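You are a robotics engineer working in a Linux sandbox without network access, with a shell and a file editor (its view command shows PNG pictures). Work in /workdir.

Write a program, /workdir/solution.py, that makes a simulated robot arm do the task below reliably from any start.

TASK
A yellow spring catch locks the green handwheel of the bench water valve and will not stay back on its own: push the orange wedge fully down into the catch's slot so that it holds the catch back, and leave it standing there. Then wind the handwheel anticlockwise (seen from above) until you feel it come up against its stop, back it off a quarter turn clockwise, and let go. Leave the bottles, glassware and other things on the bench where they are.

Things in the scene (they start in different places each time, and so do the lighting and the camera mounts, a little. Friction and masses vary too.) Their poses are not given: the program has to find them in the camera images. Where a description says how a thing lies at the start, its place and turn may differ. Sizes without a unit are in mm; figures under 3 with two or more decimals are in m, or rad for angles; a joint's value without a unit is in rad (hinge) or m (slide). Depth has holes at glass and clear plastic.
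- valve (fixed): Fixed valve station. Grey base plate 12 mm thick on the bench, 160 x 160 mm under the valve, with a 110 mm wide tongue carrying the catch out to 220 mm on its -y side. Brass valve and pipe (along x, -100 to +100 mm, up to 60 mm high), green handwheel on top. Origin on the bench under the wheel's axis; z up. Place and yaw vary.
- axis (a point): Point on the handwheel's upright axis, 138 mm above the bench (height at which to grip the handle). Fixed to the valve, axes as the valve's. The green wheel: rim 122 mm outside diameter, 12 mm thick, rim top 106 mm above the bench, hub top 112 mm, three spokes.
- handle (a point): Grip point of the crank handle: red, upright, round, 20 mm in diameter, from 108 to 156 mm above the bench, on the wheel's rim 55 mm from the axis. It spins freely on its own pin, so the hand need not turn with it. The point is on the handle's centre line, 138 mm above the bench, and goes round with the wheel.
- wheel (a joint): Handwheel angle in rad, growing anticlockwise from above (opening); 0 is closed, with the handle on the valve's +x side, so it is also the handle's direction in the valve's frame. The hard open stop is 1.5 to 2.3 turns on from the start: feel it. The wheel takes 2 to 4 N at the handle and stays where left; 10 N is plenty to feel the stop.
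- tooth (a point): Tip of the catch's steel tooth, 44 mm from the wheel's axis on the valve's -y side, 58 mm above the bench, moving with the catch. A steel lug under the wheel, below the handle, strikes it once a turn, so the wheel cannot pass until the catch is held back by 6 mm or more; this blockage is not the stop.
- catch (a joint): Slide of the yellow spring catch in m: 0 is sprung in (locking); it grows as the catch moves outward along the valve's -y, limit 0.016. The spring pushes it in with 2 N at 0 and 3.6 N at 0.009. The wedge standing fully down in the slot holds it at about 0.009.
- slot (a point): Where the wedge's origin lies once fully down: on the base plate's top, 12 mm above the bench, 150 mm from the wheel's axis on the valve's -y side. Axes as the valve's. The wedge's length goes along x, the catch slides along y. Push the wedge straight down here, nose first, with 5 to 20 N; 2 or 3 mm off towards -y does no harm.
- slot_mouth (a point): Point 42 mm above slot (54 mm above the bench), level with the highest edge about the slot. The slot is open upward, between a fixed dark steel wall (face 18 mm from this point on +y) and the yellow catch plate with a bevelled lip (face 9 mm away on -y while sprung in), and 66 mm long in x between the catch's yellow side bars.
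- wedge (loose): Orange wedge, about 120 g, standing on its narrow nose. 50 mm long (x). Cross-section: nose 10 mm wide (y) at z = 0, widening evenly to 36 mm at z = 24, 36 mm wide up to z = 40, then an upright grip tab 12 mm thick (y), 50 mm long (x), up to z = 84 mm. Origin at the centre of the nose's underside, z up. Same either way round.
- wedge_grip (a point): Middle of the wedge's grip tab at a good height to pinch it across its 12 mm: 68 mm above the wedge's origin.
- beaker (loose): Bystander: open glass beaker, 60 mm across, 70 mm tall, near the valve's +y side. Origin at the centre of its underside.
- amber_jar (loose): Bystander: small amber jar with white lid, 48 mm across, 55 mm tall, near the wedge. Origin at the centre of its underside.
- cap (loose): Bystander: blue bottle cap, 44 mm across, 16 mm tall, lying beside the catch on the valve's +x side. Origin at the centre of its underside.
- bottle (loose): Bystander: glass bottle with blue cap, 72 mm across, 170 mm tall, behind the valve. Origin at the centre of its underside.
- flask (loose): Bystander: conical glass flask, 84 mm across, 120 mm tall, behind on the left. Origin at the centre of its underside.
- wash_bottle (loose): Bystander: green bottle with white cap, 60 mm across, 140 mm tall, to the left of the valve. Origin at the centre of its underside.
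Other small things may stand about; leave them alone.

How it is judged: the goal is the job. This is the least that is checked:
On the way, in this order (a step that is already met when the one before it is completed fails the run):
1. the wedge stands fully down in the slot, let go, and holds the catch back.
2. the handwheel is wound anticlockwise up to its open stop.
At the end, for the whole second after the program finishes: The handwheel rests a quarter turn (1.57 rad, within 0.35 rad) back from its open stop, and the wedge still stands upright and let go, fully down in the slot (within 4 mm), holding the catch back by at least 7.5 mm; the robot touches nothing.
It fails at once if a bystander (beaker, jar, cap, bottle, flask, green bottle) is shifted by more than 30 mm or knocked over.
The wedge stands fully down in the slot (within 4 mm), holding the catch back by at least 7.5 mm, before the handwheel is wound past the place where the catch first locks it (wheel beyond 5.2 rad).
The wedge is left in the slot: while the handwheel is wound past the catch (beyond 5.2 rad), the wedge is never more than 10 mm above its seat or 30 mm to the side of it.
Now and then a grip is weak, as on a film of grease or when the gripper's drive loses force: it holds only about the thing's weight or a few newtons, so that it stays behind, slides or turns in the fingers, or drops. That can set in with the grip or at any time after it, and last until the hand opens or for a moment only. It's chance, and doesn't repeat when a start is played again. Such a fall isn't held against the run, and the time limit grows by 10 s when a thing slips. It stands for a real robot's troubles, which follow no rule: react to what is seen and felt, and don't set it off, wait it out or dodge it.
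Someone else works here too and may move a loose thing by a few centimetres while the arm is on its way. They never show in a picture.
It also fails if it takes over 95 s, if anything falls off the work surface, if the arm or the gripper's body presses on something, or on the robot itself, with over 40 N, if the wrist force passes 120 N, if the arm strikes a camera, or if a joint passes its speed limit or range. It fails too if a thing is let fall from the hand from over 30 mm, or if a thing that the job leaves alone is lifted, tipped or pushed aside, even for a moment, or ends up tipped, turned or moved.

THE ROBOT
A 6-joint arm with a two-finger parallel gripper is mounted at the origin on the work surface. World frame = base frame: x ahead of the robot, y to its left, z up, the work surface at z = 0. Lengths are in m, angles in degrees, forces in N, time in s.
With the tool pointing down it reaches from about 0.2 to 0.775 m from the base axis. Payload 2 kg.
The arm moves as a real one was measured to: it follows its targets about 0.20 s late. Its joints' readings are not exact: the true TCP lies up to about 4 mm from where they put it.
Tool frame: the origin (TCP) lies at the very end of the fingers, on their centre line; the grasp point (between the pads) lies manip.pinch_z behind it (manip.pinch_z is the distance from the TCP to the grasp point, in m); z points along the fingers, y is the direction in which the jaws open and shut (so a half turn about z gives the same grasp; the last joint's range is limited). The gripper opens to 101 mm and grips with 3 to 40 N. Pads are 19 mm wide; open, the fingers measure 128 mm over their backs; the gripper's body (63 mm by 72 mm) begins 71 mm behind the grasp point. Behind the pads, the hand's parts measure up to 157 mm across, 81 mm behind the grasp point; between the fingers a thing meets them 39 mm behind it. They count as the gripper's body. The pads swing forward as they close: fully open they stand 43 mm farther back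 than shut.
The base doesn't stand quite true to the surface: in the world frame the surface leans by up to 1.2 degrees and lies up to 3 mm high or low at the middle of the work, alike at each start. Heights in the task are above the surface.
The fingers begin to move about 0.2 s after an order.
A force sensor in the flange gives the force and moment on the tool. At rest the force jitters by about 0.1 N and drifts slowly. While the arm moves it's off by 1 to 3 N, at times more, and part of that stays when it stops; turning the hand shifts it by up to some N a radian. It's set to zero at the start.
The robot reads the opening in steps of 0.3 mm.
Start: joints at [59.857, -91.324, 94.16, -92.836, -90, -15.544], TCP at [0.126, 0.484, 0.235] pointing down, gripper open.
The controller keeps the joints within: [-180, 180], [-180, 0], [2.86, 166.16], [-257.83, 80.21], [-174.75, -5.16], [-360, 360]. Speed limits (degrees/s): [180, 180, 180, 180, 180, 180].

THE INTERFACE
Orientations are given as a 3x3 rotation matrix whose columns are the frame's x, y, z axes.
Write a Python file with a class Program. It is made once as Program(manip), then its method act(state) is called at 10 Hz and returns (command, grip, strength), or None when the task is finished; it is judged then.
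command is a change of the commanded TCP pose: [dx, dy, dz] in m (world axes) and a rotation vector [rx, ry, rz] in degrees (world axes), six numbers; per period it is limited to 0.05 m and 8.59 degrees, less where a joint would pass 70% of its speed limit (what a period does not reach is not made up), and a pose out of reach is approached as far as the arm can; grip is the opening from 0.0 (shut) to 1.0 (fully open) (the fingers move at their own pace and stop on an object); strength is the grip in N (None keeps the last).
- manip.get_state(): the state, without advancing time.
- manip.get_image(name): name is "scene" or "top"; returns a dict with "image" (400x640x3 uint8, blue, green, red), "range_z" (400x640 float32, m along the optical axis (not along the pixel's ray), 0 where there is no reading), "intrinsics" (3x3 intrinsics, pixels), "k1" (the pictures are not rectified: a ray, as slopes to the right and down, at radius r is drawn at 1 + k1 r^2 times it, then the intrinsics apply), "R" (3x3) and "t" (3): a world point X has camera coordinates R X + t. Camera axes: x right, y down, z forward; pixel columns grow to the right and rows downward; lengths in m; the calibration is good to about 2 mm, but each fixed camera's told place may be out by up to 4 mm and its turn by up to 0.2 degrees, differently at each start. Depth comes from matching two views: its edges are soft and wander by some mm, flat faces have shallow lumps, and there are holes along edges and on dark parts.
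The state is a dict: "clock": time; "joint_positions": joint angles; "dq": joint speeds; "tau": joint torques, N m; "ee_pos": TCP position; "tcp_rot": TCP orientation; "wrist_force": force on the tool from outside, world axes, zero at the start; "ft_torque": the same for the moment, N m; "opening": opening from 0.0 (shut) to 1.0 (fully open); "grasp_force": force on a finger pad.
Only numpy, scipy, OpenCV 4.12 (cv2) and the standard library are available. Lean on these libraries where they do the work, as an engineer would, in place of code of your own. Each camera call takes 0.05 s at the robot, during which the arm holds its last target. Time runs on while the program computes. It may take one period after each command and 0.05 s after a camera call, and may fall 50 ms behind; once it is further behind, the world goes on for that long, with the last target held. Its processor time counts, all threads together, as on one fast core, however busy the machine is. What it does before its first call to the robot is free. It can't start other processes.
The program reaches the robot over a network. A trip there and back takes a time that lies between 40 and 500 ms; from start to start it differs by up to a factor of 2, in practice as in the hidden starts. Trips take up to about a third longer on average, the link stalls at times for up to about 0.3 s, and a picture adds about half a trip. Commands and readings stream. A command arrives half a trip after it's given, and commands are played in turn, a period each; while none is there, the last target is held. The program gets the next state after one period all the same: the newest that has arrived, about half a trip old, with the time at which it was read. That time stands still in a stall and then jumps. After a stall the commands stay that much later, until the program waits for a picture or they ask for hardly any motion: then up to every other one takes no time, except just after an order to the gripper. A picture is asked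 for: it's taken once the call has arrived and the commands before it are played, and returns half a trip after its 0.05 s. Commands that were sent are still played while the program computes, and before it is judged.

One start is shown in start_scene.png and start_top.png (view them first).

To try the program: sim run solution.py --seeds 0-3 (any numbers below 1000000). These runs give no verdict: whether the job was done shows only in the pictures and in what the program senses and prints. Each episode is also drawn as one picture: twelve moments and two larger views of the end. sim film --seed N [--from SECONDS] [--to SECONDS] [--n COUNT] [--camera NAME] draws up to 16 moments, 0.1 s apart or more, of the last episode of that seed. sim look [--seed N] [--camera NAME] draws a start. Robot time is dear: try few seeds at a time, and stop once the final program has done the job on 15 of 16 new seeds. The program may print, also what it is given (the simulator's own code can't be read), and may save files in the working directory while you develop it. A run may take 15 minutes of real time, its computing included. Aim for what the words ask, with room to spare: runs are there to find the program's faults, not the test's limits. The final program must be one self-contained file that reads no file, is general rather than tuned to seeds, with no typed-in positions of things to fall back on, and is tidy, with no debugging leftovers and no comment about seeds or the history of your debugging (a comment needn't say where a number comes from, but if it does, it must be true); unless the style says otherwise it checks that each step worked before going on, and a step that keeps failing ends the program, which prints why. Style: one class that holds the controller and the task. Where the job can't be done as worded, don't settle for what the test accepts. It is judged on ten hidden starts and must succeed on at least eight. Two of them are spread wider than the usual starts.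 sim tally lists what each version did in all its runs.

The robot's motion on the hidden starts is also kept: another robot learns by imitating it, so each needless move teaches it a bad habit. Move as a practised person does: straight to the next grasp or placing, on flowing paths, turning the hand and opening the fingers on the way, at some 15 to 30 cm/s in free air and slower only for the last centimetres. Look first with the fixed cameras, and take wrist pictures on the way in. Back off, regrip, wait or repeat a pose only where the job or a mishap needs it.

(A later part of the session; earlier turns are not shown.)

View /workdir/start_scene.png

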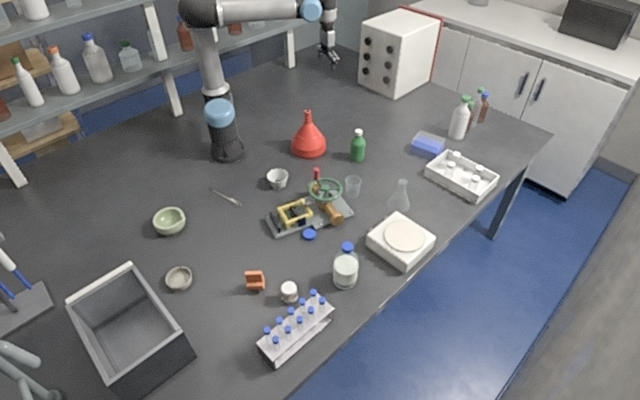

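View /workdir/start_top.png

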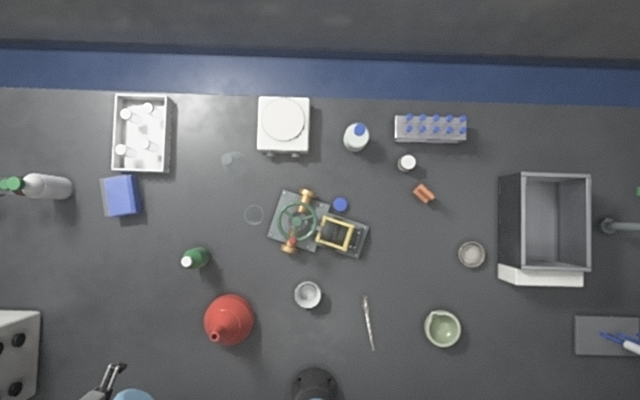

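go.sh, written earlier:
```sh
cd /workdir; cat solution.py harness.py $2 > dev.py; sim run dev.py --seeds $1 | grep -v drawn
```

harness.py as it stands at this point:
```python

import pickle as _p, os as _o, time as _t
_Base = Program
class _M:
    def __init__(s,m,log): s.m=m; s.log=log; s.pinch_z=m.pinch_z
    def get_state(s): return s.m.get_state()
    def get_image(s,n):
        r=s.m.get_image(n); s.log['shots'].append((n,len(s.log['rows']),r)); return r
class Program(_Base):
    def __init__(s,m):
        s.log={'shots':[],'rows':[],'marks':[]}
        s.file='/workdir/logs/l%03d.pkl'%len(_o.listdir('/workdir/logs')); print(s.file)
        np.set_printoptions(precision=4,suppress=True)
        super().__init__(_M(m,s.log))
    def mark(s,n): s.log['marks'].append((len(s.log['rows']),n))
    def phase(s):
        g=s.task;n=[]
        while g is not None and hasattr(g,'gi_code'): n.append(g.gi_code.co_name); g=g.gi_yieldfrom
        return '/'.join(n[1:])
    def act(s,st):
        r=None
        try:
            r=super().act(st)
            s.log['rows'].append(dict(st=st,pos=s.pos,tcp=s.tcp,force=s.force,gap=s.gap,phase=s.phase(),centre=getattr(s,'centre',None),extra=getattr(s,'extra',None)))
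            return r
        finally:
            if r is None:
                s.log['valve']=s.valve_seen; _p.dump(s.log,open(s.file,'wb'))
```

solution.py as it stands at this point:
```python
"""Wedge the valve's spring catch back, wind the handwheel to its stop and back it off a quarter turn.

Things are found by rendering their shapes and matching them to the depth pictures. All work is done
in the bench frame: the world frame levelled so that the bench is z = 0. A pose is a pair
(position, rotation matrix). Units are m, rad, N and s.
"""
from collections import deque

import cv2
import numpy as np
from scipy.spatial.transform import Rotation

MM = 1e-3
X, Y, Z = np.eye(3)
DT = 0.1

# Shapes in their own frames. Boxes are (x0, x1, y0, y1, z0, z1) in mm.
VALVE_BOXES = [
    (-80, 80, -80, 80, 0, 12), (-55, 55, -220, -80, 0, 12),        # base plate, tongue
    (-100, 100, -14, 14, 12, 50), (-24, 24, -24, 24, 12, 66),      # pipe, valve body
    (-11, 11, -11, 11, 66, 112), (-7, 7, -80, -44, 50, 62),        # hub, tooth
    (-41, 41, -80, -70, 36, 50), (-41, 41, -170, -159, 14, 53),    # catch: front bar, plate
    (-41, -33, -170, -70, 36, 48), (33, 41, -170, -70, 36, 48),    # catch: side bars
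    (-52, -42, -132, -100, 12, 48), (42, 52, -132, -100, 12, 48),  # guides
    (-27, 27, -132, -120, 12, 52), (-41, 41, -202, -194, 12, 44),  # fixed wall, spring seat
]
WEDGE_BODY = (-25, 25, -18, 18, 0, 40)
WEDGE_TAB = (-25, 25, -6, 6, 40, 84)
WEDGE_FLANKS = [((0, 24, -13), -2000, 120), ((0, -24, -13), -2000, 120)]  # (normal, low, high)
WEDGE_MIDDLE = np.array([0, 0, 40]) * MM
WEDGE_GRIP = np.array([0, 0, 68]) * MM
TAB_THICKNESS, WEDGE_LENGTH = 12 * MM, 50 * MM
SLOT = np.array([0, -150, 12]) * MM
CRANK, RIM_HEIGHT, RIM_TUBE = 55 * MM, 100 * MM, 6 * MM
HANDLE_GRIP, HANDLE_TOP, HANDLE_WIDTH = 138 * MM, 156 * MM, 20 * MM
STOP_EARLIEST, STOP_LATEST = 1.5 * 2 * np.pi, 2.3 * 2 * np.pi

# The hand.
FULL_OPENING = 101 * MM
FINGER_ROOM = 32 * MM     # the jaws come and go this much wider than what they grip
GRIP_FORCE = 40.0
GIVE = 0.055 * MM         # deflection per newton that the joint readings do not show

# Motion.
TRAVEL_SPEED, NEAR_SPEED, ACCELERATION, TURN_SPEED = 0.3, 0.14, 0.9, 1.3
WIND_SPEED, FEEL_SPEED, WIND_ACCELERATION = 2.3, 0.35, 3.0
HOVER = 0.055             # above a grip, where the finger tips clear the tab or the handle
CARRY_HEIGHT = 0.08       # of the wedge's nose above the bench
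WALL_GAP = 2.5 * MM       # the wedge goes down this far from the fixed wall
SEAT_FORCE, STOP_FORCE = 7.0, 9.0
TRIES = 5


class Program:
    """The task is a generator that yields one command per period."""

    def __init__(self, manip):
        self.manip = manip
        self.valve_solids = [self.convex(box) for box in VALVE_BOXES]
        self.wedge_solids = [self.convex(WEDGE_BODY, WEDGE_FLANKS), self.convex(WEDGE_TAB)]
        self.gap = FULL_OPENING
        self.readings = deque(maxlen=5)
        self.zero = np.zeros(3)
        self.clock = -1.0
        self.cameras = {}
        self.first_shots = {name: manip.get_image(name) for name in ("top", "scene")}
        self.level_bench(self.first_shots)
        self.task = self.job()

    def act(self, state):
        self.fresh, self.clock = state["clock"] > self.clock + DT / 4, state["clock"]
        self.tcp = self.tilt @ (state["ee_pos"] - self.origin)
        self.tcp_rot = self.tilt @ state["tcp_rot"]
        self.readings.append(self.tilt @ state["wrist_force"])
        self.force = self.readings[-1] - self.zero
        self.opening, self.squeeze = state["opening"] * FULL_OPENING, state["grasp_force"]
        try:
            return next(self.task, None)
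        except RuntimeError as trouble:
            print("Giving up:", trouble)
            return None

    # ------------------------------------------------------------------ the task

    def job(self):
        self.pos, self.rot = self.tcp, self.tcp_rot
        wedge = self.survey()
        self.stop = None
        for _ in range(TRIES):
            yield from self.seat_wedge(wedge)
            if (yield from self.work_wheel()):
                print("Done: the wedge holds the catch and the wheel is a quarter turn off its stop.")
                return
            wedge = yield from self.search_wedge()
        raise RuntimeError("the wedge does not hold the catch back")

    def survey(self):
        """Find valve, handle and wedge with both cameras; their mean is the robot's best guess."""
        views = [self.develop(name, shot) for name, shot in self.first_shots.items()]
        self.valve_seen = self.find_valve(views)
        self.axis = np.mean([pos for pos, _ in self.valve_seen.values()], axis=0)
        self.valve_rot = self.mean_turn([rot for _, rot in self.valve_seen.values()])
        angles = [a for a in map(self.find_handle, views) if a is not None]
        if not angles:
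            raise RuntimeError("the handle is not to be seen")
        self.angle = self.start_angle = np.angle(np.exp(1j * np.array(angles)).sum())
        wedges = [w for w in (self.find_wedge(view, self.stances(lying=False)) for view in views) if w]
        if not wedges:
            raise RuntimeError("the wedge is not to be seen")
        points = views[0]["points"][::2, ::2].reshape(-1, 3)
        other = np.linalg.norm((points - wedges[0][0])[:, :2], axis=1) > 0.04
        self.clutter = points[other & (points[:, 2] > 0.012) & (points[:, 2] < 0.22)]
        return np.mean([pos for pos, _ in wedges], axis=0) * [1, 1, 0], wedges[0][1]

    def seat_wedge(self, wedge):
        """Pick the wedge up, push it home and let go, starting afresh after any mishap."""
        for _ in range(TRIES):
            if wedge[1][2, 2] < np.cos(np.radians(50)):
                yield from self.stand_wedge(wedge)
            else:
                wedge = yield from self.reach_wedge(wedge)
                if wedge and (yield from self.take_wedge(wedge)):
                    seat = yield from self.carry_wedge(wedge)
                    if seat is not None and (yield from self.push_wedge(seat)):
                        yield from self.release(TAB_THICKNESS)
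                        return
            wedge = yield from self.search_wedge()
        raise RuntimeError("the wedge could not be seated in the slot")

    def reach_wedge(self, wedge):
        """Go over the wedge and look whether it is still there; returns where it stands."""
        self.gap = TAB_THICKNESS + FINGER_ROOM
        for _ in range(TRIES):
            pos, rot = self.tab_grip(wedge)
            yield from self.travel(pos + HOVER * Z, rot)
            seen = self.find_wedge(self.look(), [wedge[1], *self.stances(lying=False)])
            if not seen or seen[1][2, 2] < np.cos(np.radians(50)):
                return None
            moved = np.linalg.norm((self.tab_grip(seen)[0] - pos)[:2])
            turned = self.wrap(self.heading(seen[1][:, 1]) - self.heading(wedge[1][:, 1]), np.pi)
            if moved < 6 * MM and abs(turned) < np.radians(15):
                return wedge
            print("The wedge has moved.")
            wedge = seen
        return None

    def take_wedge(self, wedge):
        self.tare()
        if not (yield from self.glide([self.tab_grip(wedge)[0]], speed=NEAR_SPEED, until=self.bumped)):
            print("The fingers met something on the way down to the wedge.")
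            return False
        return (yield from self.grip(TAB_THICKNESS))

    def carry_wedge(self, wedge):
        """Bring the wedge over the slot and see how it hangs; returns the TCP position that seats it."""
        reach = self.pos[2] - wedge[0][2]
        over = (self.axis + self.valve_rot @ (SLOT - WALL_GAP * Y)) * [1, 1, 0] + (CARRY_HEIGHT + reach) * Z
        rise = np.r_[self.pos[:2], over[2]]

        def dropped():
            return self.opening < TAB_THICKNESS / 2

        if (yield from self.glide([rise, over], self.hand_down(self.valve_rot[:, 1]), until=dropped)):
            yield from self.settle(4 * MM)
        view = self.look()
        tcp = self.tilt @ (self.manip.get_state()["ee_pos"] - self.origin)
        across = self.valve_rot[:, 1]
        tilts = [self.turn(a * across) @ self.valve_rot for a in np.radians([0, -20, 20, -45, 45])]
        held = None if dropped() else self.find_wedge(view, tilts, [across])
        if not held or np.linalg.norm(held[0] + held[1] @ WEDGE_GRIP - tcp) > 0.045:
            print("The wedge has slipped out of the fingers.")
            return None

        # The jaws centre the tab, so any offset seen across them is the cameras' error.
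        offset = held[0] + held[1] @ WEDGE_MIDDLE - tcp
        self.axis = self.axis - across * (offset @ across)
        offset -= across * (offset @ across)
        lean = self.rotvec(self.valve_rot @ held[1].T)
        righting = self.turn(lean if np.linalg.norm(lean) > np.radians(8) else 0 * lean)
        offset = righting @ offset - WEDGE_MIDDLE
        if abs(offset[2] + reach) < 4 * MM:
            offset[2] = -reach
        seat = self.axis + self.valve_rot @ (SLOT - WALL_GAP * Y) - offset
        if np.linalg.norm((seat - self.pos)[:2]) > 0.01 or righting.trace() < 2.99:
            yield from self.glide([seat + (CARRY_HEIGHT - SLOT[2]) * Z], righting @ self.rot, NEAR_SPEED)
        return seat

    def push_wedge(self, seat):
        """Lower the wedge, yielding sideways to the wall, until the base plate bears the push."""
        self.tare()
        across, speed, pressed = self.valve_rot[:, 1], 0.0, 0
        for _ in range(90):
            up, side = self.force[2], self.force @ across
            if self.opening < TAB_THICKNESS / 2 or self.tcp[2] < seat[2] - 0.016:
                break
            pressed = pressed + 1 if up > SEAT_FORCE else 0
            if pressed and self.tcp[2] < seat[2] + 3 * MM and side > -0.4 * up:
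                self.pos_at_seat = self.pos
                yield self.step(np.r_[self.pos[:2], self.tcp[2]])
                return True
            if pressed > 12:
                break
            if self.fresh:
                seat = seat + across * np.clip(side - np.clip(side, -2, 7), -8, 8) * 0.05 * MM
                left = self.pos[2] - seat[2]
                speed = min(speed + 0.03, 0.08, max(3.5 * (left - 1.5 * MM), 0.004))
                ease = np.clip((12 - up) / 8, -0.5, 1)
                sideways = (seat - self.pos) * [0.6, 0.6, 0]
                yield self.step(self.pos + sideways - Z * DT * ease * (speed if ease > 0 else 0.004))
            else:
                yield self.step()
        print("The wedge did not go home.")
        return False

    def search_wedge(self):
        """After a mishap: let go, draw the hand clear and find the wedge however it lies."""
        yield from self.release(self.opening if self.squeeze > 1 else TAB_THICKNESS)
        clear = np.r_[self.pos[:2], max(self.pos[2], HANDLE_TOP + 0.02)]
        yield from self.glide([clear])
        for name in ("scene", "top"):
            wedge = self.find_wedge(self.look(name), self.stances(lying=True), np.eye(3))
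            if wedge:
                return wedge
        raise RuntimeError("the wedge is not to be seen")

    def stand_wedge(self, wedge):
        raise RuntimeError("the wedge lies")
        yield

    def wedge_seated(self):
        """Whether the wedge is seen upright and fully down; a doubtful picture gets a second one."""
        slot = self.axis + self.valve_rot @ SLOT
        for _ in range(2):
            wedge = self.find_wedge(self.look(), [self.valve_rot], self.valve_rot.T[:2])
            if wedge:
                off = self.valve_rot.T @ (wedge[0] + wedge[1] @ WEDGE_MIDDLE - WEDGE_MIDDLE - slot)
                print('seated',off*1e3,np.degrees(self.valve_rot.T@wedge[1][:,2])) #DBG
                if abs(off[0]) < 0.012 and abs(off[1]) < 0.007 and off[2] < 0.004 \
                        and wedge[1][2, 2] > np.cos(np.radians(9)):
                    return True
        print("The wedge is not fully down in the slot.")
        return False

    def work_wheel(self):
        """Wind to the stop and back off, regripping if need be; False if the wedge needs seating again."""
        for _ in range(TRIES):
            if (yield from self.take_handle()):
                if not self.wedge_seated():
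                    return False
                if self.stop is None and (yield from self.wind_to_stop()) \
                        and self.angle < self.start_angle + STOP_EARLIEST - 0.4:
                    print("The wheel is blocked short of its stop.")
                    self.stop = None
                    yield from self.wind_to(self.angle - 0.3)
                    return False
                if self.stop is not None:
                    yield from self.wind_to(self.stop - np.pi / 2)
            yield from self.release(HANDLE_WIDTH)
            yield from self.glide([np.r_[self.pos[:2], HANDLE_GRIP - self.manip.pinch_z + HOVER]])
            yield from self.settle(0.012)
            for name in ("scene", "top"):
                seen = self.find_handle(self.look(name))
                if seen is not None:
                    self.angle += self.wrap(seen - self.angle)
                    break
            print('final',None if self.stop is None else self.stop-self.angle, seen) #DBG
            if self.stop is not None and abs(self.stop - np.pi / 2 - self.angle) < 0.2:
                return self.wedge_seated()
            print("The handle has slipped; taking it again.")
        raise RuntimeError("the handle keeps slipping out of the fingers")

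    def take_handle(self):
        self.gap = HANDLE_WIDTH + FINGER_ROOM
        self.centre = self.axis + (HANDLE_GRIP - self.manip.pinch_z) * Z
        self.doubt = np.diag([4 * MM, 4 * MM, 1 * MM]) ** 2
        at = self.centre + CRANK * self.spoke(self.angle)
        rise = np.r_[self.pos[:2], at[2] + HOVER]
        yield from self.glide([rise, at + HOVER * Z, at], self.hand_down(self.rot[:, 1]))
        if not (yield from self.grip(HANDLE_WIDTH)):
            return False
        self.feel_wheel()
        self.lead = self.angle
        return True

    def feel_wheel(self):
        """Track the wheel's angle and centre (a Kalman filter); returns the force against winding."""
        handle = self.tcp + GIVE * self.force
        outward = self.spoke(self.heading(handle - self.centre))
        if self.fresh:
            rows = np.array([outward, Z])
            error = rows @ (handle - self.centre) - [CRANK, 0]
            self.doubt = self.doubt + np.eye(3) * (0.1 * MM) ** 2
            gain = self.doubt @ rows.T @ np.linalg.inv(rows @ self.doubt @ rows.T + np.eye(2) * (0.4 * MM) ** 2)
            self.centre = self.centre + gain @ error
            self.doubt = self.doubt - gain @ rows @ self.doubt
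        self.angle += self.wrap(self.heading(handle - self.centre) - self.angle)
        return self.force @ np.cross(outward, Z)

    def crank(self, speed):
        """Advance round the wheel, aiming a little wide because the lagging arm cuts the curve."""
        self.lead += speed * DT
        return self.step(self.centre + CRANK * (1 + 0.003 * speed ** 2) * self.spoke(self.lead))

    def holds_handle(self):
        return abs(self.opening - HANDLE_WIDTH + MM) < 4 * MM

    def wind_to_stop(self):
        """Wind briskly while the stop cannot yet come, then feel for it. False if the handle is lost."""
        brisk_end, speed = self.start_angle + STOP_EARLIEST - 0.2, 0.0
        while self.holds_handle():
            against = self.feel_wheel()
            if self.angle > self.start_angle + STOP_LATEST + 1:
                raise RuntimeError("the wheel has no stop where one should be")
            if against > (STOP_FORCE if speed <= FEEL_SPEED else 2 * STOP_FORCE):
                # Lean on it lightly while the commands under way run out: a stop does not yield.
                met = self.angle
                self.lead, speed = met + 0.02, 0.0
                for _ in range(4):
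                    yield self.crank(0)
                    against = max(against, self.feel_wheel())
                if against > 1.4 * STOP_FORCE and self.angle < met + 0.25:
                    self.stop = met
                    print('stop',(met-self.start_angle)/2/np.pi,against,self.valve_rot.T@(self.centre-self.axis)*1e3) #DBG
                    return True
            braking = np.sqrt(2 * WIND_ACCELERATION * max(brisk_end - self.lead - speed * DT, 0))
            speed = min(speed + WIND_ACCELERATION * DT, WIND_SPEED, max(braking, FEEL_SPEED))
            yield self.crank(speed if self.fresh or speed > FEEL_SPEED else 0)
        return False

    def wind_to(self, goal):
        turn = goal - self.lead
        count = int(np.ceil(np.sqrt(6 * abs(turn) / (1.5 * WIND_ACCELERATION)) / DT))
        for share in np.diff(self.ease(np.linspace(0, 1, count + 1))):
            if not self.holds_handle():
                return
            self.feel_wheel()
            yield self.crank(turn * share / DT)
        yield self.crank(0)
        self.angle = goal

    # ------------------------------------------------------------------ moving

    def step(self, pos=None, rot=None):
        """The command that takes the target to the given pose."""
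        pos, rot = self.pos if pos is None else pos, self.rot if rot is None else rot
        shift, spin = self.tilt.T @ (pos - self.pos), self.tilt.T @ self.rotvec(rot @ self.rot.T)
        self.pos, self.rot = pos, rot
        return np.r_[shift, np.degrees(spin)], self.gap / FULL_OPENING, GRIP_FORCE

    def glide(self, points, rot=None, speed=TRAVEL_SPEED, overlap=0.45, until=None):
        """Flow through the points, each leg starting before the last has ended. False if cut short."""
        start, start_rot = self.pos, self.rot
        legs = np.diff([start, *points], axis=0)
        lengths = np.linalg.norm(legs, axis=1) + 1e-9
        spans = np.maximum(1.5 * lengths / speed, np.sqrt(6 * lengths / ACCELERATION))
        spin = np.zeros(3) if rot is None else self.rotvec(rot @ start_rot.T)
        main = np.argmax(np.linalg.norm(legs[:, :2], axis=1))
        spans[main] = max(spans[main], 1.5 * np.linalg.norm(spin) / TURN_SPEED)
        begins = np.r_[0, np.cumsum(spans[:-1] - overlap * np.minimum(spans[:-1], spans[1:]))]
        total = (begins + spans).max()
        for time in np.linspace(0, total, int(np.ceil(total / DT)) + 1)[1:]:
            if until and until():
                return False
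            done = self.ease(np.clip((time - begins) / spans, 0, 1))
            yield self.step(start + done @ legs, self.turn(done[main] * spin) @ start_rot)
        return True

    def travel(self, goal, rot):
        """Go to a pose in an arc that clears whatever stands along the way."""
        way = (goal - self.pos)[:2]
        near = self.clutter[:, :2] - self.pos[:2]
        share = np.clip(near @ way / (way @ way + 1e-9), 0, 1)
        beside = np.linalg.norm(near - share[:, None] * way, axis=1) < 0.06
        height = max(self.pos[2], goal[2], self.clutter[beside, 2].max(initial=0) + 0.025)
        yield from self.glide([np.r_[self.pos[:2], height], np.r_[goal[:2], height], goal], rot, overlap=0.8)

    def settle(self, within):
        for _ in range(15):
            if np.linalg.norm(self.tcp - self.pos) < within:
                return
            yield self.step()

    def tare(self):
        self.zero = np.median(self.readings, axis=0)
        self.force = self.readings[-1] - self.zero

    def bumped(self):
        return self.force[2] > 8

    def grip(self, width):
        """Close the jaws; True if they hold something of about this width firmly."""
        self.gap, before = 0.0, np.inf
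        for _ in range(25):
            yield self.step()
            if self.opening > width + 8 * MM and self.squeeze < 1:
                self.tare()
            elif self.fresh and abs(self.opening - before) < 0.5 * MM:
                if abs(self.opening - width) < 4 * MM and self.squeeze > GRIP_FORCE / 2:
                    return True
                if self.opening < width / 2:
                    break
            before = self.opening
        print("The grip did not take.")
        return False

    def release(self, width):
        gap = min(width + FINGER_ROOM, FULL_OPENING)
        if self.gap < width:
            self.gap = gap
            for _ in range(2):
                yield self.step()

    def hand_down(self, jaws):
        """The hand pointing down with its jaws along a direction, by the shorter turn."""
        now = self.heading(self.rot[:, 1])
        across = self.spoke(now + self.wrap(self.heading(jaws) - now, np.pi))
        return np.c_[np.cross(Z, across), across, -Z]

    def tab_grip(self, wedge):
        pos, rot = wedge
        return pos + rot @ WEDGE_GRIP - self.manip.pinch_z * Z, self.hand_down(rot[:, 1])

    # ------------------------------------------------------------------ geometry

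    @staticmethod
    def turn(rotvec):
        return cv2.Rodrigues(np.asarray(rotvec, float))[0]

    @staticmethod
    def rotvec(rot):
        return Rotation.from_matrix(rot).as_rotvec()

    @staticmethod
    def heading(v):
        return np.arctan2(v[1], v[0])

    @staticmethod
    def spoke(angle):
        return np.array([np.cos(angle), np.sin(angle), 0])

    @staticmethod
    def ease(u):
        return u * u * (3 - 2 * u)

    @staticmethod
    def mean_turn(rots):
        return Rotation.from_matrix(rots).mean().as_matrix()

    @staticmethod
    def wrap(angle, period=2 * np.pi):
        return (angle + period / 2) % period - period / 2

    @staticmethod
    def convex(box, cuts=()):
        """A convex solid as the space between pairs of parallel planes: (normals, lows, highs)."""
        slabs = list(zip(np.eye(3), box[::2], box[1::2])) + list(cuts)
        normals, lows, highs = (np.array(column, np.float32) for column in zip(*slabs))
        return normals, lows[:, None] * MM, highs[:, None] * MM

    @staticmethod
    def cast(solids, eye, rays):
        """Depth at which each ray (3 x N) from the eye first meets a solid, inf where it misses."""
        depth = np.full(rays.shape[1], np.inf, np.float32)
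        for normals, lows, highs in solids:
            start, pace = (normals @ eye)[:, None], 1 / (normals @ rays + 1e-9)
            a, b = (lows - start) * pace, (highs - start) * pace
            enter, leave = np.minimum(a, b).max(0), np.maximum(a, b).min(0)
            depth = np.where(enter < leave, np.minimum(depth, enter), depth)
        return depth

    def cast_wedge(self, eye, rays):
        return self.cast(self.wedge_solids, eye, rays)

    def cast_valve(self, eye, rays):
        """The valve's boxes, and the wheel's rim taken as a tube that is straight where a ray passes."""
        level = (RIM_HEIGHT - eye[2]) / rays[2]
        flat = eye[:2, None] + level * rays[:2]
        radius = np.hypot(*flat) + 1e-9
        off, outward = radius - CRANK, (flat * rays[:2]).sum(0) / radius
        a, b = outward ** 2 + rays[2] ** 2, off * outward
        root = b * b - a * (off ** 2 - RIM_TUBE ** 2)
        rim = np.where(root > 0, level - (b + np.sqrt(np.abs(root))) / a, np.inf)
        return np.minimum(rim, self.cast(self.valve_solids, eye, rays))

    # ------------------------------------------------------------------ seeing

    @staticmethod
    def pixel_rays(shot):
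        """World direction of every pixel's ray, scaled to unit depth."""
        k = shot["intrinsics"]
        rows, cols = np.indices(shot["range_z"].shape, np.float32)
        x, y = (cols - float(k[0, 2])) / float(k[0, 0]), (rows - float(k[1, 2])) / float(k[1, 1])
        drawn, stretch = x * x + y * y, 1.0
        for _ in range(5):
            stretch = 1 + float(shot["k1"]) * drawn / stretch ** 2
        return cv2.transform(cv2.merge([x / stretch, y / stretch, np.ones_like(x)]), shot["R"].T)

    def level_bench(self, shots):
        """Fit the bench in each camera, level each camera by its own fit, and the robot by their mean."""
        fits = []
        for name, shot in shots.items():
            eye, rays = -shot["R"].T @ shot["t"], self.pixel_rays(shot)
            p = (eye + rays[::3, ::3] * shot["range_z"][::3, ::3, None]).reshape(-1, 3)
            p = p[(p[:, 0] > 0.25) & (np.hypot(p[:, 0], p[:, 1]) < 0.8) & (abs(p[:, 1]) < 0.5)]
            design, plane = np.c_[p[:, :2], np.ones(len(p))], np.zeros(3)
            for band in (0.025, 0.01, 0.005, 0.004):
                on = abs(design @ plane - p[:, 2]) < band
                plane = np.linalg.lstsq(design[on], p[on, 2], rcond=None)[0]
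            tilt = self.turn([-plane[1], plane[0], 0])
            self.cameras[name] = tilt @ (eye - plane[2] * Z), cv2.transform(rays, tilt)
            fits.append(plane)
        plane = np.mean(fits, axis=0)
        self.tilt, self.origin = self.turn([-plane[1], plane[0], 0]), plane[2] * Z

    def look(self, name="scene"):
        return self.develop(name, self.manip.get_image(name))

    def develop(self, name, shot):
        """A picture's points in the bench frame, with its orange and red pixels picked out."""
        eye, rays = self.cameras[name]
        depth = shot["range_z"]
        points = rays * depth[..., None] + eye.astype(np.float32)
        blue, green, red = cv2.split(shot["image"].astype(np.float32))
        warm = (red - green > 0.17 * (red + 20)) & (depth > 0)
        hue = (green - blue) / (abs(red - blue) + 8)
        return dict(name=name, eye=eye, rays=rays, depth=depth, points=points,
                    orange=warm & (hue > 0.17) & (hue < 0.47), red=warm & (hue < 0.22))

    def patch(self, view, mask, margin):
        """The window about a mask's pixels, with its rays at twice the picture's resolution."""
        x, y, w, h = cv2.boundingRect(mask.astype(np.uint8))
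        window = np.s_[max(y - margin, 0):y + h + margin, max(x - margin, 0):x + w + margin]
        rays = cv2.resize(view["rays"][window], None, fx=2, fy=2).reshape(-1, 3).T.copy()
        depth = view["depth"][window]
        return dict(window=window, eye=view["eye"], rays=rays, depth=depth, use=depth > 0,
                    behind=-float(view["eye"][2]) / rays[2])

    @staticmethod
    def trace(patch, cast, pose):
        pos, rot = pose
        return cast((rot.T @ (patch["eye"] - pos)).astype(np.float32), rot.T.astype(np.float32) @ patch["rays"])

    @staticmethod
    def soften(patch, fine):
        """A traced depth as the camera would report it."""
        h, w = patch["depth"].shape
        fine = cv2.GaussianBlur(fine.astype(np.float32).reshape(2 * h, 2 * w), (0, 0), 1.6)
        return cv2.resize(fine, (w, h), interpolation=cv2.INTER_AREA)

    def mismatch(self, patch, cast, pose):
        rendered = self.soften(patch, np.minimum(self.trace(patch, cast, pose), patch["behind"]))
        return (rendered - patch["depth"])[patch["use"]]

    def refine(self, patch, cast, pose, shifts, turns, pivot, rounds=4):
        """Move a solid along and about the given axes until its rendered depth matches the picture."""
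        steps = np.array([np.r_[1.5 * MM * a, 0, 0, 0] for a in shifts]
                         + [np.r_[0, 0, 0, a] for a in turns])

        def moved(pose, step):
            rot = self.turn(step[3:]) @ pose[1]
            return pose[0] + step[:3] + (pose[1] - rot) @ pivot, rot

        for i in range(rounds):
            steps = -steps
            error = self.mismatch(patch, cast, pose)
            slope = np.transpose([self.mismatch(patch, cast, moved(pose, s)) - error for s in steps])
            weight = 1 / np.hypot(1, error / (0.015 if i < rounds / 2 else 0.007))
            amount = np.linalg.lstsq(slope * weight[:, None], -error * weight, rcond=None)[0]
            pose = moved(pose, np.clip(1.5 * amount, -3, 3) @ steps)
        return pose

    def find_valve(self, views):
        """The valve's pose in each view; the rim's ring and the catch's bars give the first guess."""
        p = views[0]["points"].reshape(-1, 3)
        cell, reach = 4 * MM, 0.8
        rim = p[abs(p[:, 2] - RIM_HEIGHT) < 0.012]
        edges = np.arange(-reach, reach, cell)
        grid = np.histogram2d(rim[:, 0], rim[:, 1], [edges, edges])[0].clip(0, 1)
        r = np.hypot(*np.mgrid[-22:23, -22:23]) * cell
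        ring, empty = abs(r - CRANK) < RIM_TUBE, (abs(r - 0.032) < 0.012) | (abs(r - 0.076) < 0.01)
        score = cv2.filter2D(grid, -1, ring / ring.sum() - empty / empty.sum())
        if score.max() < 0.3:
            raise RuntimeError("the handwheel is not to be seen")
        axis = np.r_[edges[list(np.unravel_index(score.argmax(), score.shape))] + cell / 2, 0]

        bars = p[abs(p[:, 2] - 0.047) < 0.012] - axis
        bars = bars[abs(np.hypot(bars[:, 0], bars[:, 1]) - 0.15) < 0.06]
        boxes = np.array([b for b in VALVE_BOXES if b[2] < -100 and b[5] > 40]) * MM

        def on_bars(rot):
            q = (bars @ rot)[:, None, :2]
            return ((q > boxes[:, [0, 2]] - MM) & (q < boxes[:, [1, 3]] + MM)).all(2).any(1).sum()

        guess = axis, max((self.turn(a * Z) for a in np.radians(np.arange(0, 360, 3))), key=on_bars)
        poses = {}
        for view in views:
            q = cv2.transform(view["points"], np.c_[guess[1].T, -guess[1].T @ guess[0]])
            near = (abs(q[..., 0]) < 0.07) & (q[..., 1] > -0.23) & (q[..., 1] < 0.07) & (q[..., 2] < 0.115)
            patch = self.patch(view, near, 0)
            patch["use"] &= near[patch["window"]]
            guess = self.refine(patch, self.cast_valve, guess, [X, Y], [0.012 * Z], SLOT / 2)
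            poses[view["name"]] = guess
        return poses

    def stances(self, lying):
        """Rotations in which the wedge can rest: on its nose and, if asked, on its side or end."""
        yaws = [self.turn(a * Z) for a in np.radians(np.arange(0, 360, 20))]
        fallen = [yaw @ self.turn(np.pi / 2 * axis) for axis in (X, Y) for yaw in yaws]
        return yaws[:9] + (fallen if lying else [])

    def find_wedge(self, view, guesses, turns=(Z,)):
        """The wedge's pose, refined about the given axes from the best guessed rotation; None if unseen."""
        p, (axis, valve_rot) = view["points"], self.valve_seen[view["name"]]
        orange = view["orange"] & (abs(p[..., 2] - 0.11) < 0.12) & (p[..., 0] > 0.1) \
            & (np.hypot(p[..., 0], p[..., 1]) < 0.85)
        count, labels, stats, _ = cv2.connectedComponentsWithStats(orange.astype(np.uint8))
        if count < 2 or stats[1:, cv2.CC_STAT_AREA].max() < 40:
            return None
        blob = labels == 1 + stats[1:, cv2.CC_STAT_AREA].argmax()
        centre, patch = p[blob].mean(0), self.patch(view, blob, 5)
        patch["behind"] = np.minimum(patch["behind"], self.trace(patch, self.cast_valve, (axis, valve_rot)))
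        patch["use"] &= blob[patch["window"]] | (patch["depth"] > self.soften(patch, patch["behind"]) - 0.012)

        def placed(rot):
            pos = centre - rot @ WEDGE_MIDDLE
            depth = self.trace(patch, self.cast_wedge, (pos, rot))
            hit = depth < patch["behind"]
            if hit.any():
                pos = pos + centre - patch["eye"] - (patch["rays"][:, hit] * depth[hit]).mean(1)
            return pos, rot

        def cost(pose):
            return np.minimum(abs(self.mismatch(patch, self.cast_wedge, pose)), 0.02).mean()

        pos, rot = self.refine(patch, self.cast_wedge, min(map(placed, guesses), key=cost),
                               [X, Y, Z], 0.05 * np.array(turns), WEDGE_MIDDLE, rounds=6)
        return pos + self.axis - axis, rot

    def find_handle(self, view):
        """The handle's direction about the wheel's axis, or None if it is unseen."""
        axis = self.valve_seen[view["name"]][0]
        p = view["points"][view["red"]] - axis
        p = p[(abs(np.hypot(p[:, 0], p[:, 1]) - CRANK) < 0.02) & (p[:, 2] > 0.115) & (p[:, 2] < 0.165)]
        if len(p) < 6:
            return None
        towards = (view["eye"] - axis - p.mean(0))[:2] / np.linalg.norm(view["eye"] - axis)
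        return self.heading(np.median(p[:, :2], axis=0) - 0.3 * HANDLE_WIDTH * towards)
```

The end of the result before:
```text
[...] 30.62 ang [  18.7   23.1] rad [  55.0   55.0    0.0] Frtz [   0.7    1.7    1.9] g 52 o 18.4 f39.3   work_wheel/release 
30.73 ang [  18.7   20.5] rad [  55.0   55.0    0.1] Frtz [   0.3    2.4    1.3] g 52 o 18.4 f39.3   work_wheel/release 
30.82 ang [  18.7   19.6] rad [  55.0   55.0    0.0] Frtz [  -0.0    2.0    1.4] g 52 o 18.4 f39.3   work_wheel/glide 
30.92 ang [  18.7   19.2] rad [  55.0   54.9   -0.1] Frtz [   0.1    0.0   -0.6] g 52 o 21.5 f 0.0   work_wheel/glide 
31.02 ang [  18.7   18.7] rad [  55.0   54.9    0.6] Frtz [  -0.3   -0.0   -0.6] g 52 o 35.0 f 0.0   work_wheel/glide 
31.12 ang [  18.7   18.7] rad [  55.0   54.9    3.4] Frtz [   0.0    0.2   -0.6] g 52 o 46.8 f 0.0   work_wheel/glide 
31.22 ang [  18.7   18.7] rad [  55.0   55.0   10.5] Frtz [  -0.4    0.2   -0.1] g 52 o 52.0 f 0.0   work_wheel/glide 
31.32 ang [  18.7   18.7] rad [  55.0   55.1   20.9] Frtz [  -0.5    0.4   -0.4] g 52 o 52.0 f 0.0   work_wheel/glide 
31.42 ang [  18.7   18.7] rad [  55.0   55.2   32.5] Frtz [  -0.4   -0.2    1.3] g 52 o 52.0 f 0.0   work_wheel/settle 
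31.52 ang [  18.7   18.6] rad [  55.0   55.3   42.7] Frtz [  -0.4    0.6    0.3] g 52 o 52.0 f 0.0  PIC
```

```bash
cd /workdir; python3 - <<'E'
p=open('solution.py').read()
p=p.replace('GRIP_FORCE = 40.0','WEDGE_SQUEEZE = 40.0\nHANDLE_SQUEEZE = 16.0     # light, so that the fingers give when the wheel meets its stop')
p=p.replace('self.gap = FULL_OPENING\n','self.gap, self.strength = FULL_OPENING, WEDGE_SQUEEZE\n').replace('FULL_OPENING, GRIP_FORCE','FULL_OPENING, self.strength')
p=p.replace('self.grip(TAB_THICKNESS)','self.grip(TAB_THICKNESS, WEDGE_SQUEEZE)').replace('self.grip(HANDLE_WIDTH)','self.grip(HANDLE_WIDTH, HANDLE_SQUEEZE)')
p=p.replace('def grip(self, width)','def grip(self, width, strength)').replace('self.gap, before = 0.0, np.inf','self.gap, self.strength, before = 0.0, strength, np.inf').replace('GRIP_FORCE / 2','strength / 2')
p=p.replace('0.003 * speed','0.007 * speed').replace('self.pos_at_seat = self.pos',"print('push',(self.tcp-seat)*1e3,self.force@self.valve_rot) #DBG")
p=p.replace("        righting = self.turn(","        print('held',offset@self.valve_rot*1e3,reach,np.degrees(lean@self.valve_rot)) #DBG\n        righting = self.turn(")
open('solution.py','w').write(p)
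h=open('harness.py').read()
h=h.replace("s.file='/workdir/logs/l%03d.pkl'%len(_o.listdir('/workdir/logs')); print(s.file)","""k=0
        while True:
            s.file='/workdir/logs/l%03d.pkl'%k
            try: open(s.file,'x').close(); break
            except FileExistsError: k+=1
        print(s.file)""")
open('harness.py','w').write(h)
E
bash go.sh 0-3
cat > stop.py <<'E'
import pickle,sys,numpy as np
np.set_printoptions(precision=1,suppress=True,linewidth=200)
for k in sys.argv[1:]:
    L=pickle.load(open('logs/l%03d.pkl'%int(k),'rb'));A,R=L['valve']['top'];r=L['rows']
    w=[i for i,x in enumerate(r) if 'wind_to_stop' in x['phase']]
    if not w: continue
    def F(x):
        d=x['tcp']-x['centre'];u=d*[1,1,0]/np.hypot(*d[:2]);return x['force']@u,x['force']@np.cross([0,0,1],u),x['force'][2],np.degrees(np.arctan2(*(u@R)[1::-1])),x['st']['opening']*101
    f=np.array([F(r[i]) for i in w]);e=np.array([F(x) for x in r[w[-1]-4:w[-1]+6]])
    print(k,'radial',f[:-5,0].min().round(1),f[:-5,0].max().round(1),'tang',f[:-5,1].min().round(1),'ang',e[0,3].round(),e[:,1],e[:,4])
E
python3 stop.py 2 3 4 5
```

```text
seed 0: ran (26.93 s, 0.17 s of it while the program computed)
  peaks (forces smoothed over 0.04 s; joint_speed as a share of its limit): {'wrist_N': 29.77, 'joint_speed': 0.33}
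  printed:
    /workdir/logs/l003.pkl
    held [  3.167    0.     -12.9112] 0.053000000000000005 [-0.      0.5617  0.    ]
    push [ 0.2442 -0.2666 -0.7427] [-3.6127 -1.8468 13.6308]
    seated [-2.5286 -0.2244 -3.5679] [ 1.1871  0.9237 57.276 ]
    stop 1.6028544092373722 27.320721786660364 [  3.7139  -3.5668 123.9914]
    final 1.5976300509735433 -0.2597577691496869
    seated [-0.9613 -0.7563 -4.093 ] [-1.3685  2.0721 57.2419]
    Done: the wedge holds the catch and the wheel is a quarter turn off its stop.
seed 1: ran (33.01 s, 0.24 s of it while the program computed)
  peaks (forces smoothed over 0.04 s; joint_speed as a share of its limit): {'wrist_N': 25.09, 'joint_speed': 0.41}
  printed:
    /workdir/logs/l002.pkl
    held [ -8.7947   0.     -12.0164] 0.053000000000000005 [0.     1.7193 0.    ]
    push [-0.1346  0.5432 -0.1629] [-2.1625  4.8751  7.1095]
    seated [-0.8884  1.1974 -1.7599] [ 0.5636 -1.7681 57.2657]
    stop 1.882385013723576 24.97512831648579 [ -0.4722  -1.2136 123.5635]
    final 1.5677996893286519 0.32904534587353257
    seated [ 0.3153  2.1874 -0.3526] [-1.8383 -4.4035 57.0967]
    Done: the wedge holds the catch and the wheel is a quarter turn off its stop.
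seed 2: ran (32.85 s, 0.28 s of it while the program computed)
  peaks (forces smoothed over 0.04 s; joint_speed as a share of its limit): {'wrist_N': 25.84, 'joint_speed': 0.39}
  printed:
    /workdir/logs/l004.pkl
    held [ -4.9626   0.     -11.9102] 0.053000000000000005 [ 0.      1.6816 -0.    ]
    push [ 0.1393  0.5026 -0.2292] [-2.7064  4.2232  9.9385]
    seated [-3.6596  2.9247 -6.5199] [ 3.5771  2.0197 57.1483]
    stop 1.9297464967136875 23.15296773575443 [  0.7121  -0.7866 123.8659]
    final 1.595428868239333 -0.21348633993672314
    seated [-3.3203  2.7958 -4.3637] [ 5.7512 -1.6864 56.9815]
    Done: the wedge holds the catch and the wheel is a quarter turn off its stop.
seed 3: ran (33.66 s, 0.16 s of it while the program computed)
  peaks (forces smoothed over 0.04 s; joint_speed as a share of its limit): {'wrist_N': 24.97, 'joint_speed': 0.3}
  printed:
    /workdir/logs/l005.pkl
    held [ -4.6787   0.     -13.4504] 0.053000000000000005 [-0.     0.186 -0.   ]
    push [0.1361 0.4343 0.4555] [-2.8229  4.9205 11.1139]
    seated [ 2.0068 -0.1437 -2.0754] [-0.9161 -1.5756 57.2668]
    stop 1.9250981804369858 22.330476783625834 [ -0.4532  -0.9873 123.8037]
    final 1.5511377813500449 0.12566507147154837
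    seated [ 2.4534  0.9837 -2.2647] [-2.2846 -3.5197 57.1419]
    Done: the wedge holds the catch and the wheel is a quarter turn off its stop.
4 run
2 radial -4.4 3.9 tang -4.1 ang 92.0 [ -2.6 -15.8 -25.  -21.7  -8.3  -1.4   0.9   0.8   1.8   2.7] [19.4 19.4 19.4 19.1 19.1 19.1 19.1 19.1 19.1 19.1]
3 radial -4.0 10.8 tang -5.4 ang 93.0 [ -3.  -15.1 -15.1 -24.7 -27.5 -12.    1.5   1.4   1.9   2.4] [19.4 19.1 19.1 19.1 19.1 19.1 19.1 19.1 19.1 19.1]
4 radial -5.6 3.7 tang -4.8 ang 92.0 [ -1.5 -13.2 -21.5 -23.2 -15.2  -0.3   1.9   1.7   1.9   2.3] [19.1 19.1 19.1 19.1 19.1 19.1 19.1 19.1 19.1 19.1]
5 radial -4.0 2.6 tang -5.2 ang 93.0 [ -2.7 -17.4 -21.6 -22.4  -7.    1.8   1.5   1.2   1.3   1.8] [19.1 19.1 19.1 19.1 19.1 19.1 19.1 19.1 19.1 19.1]
```

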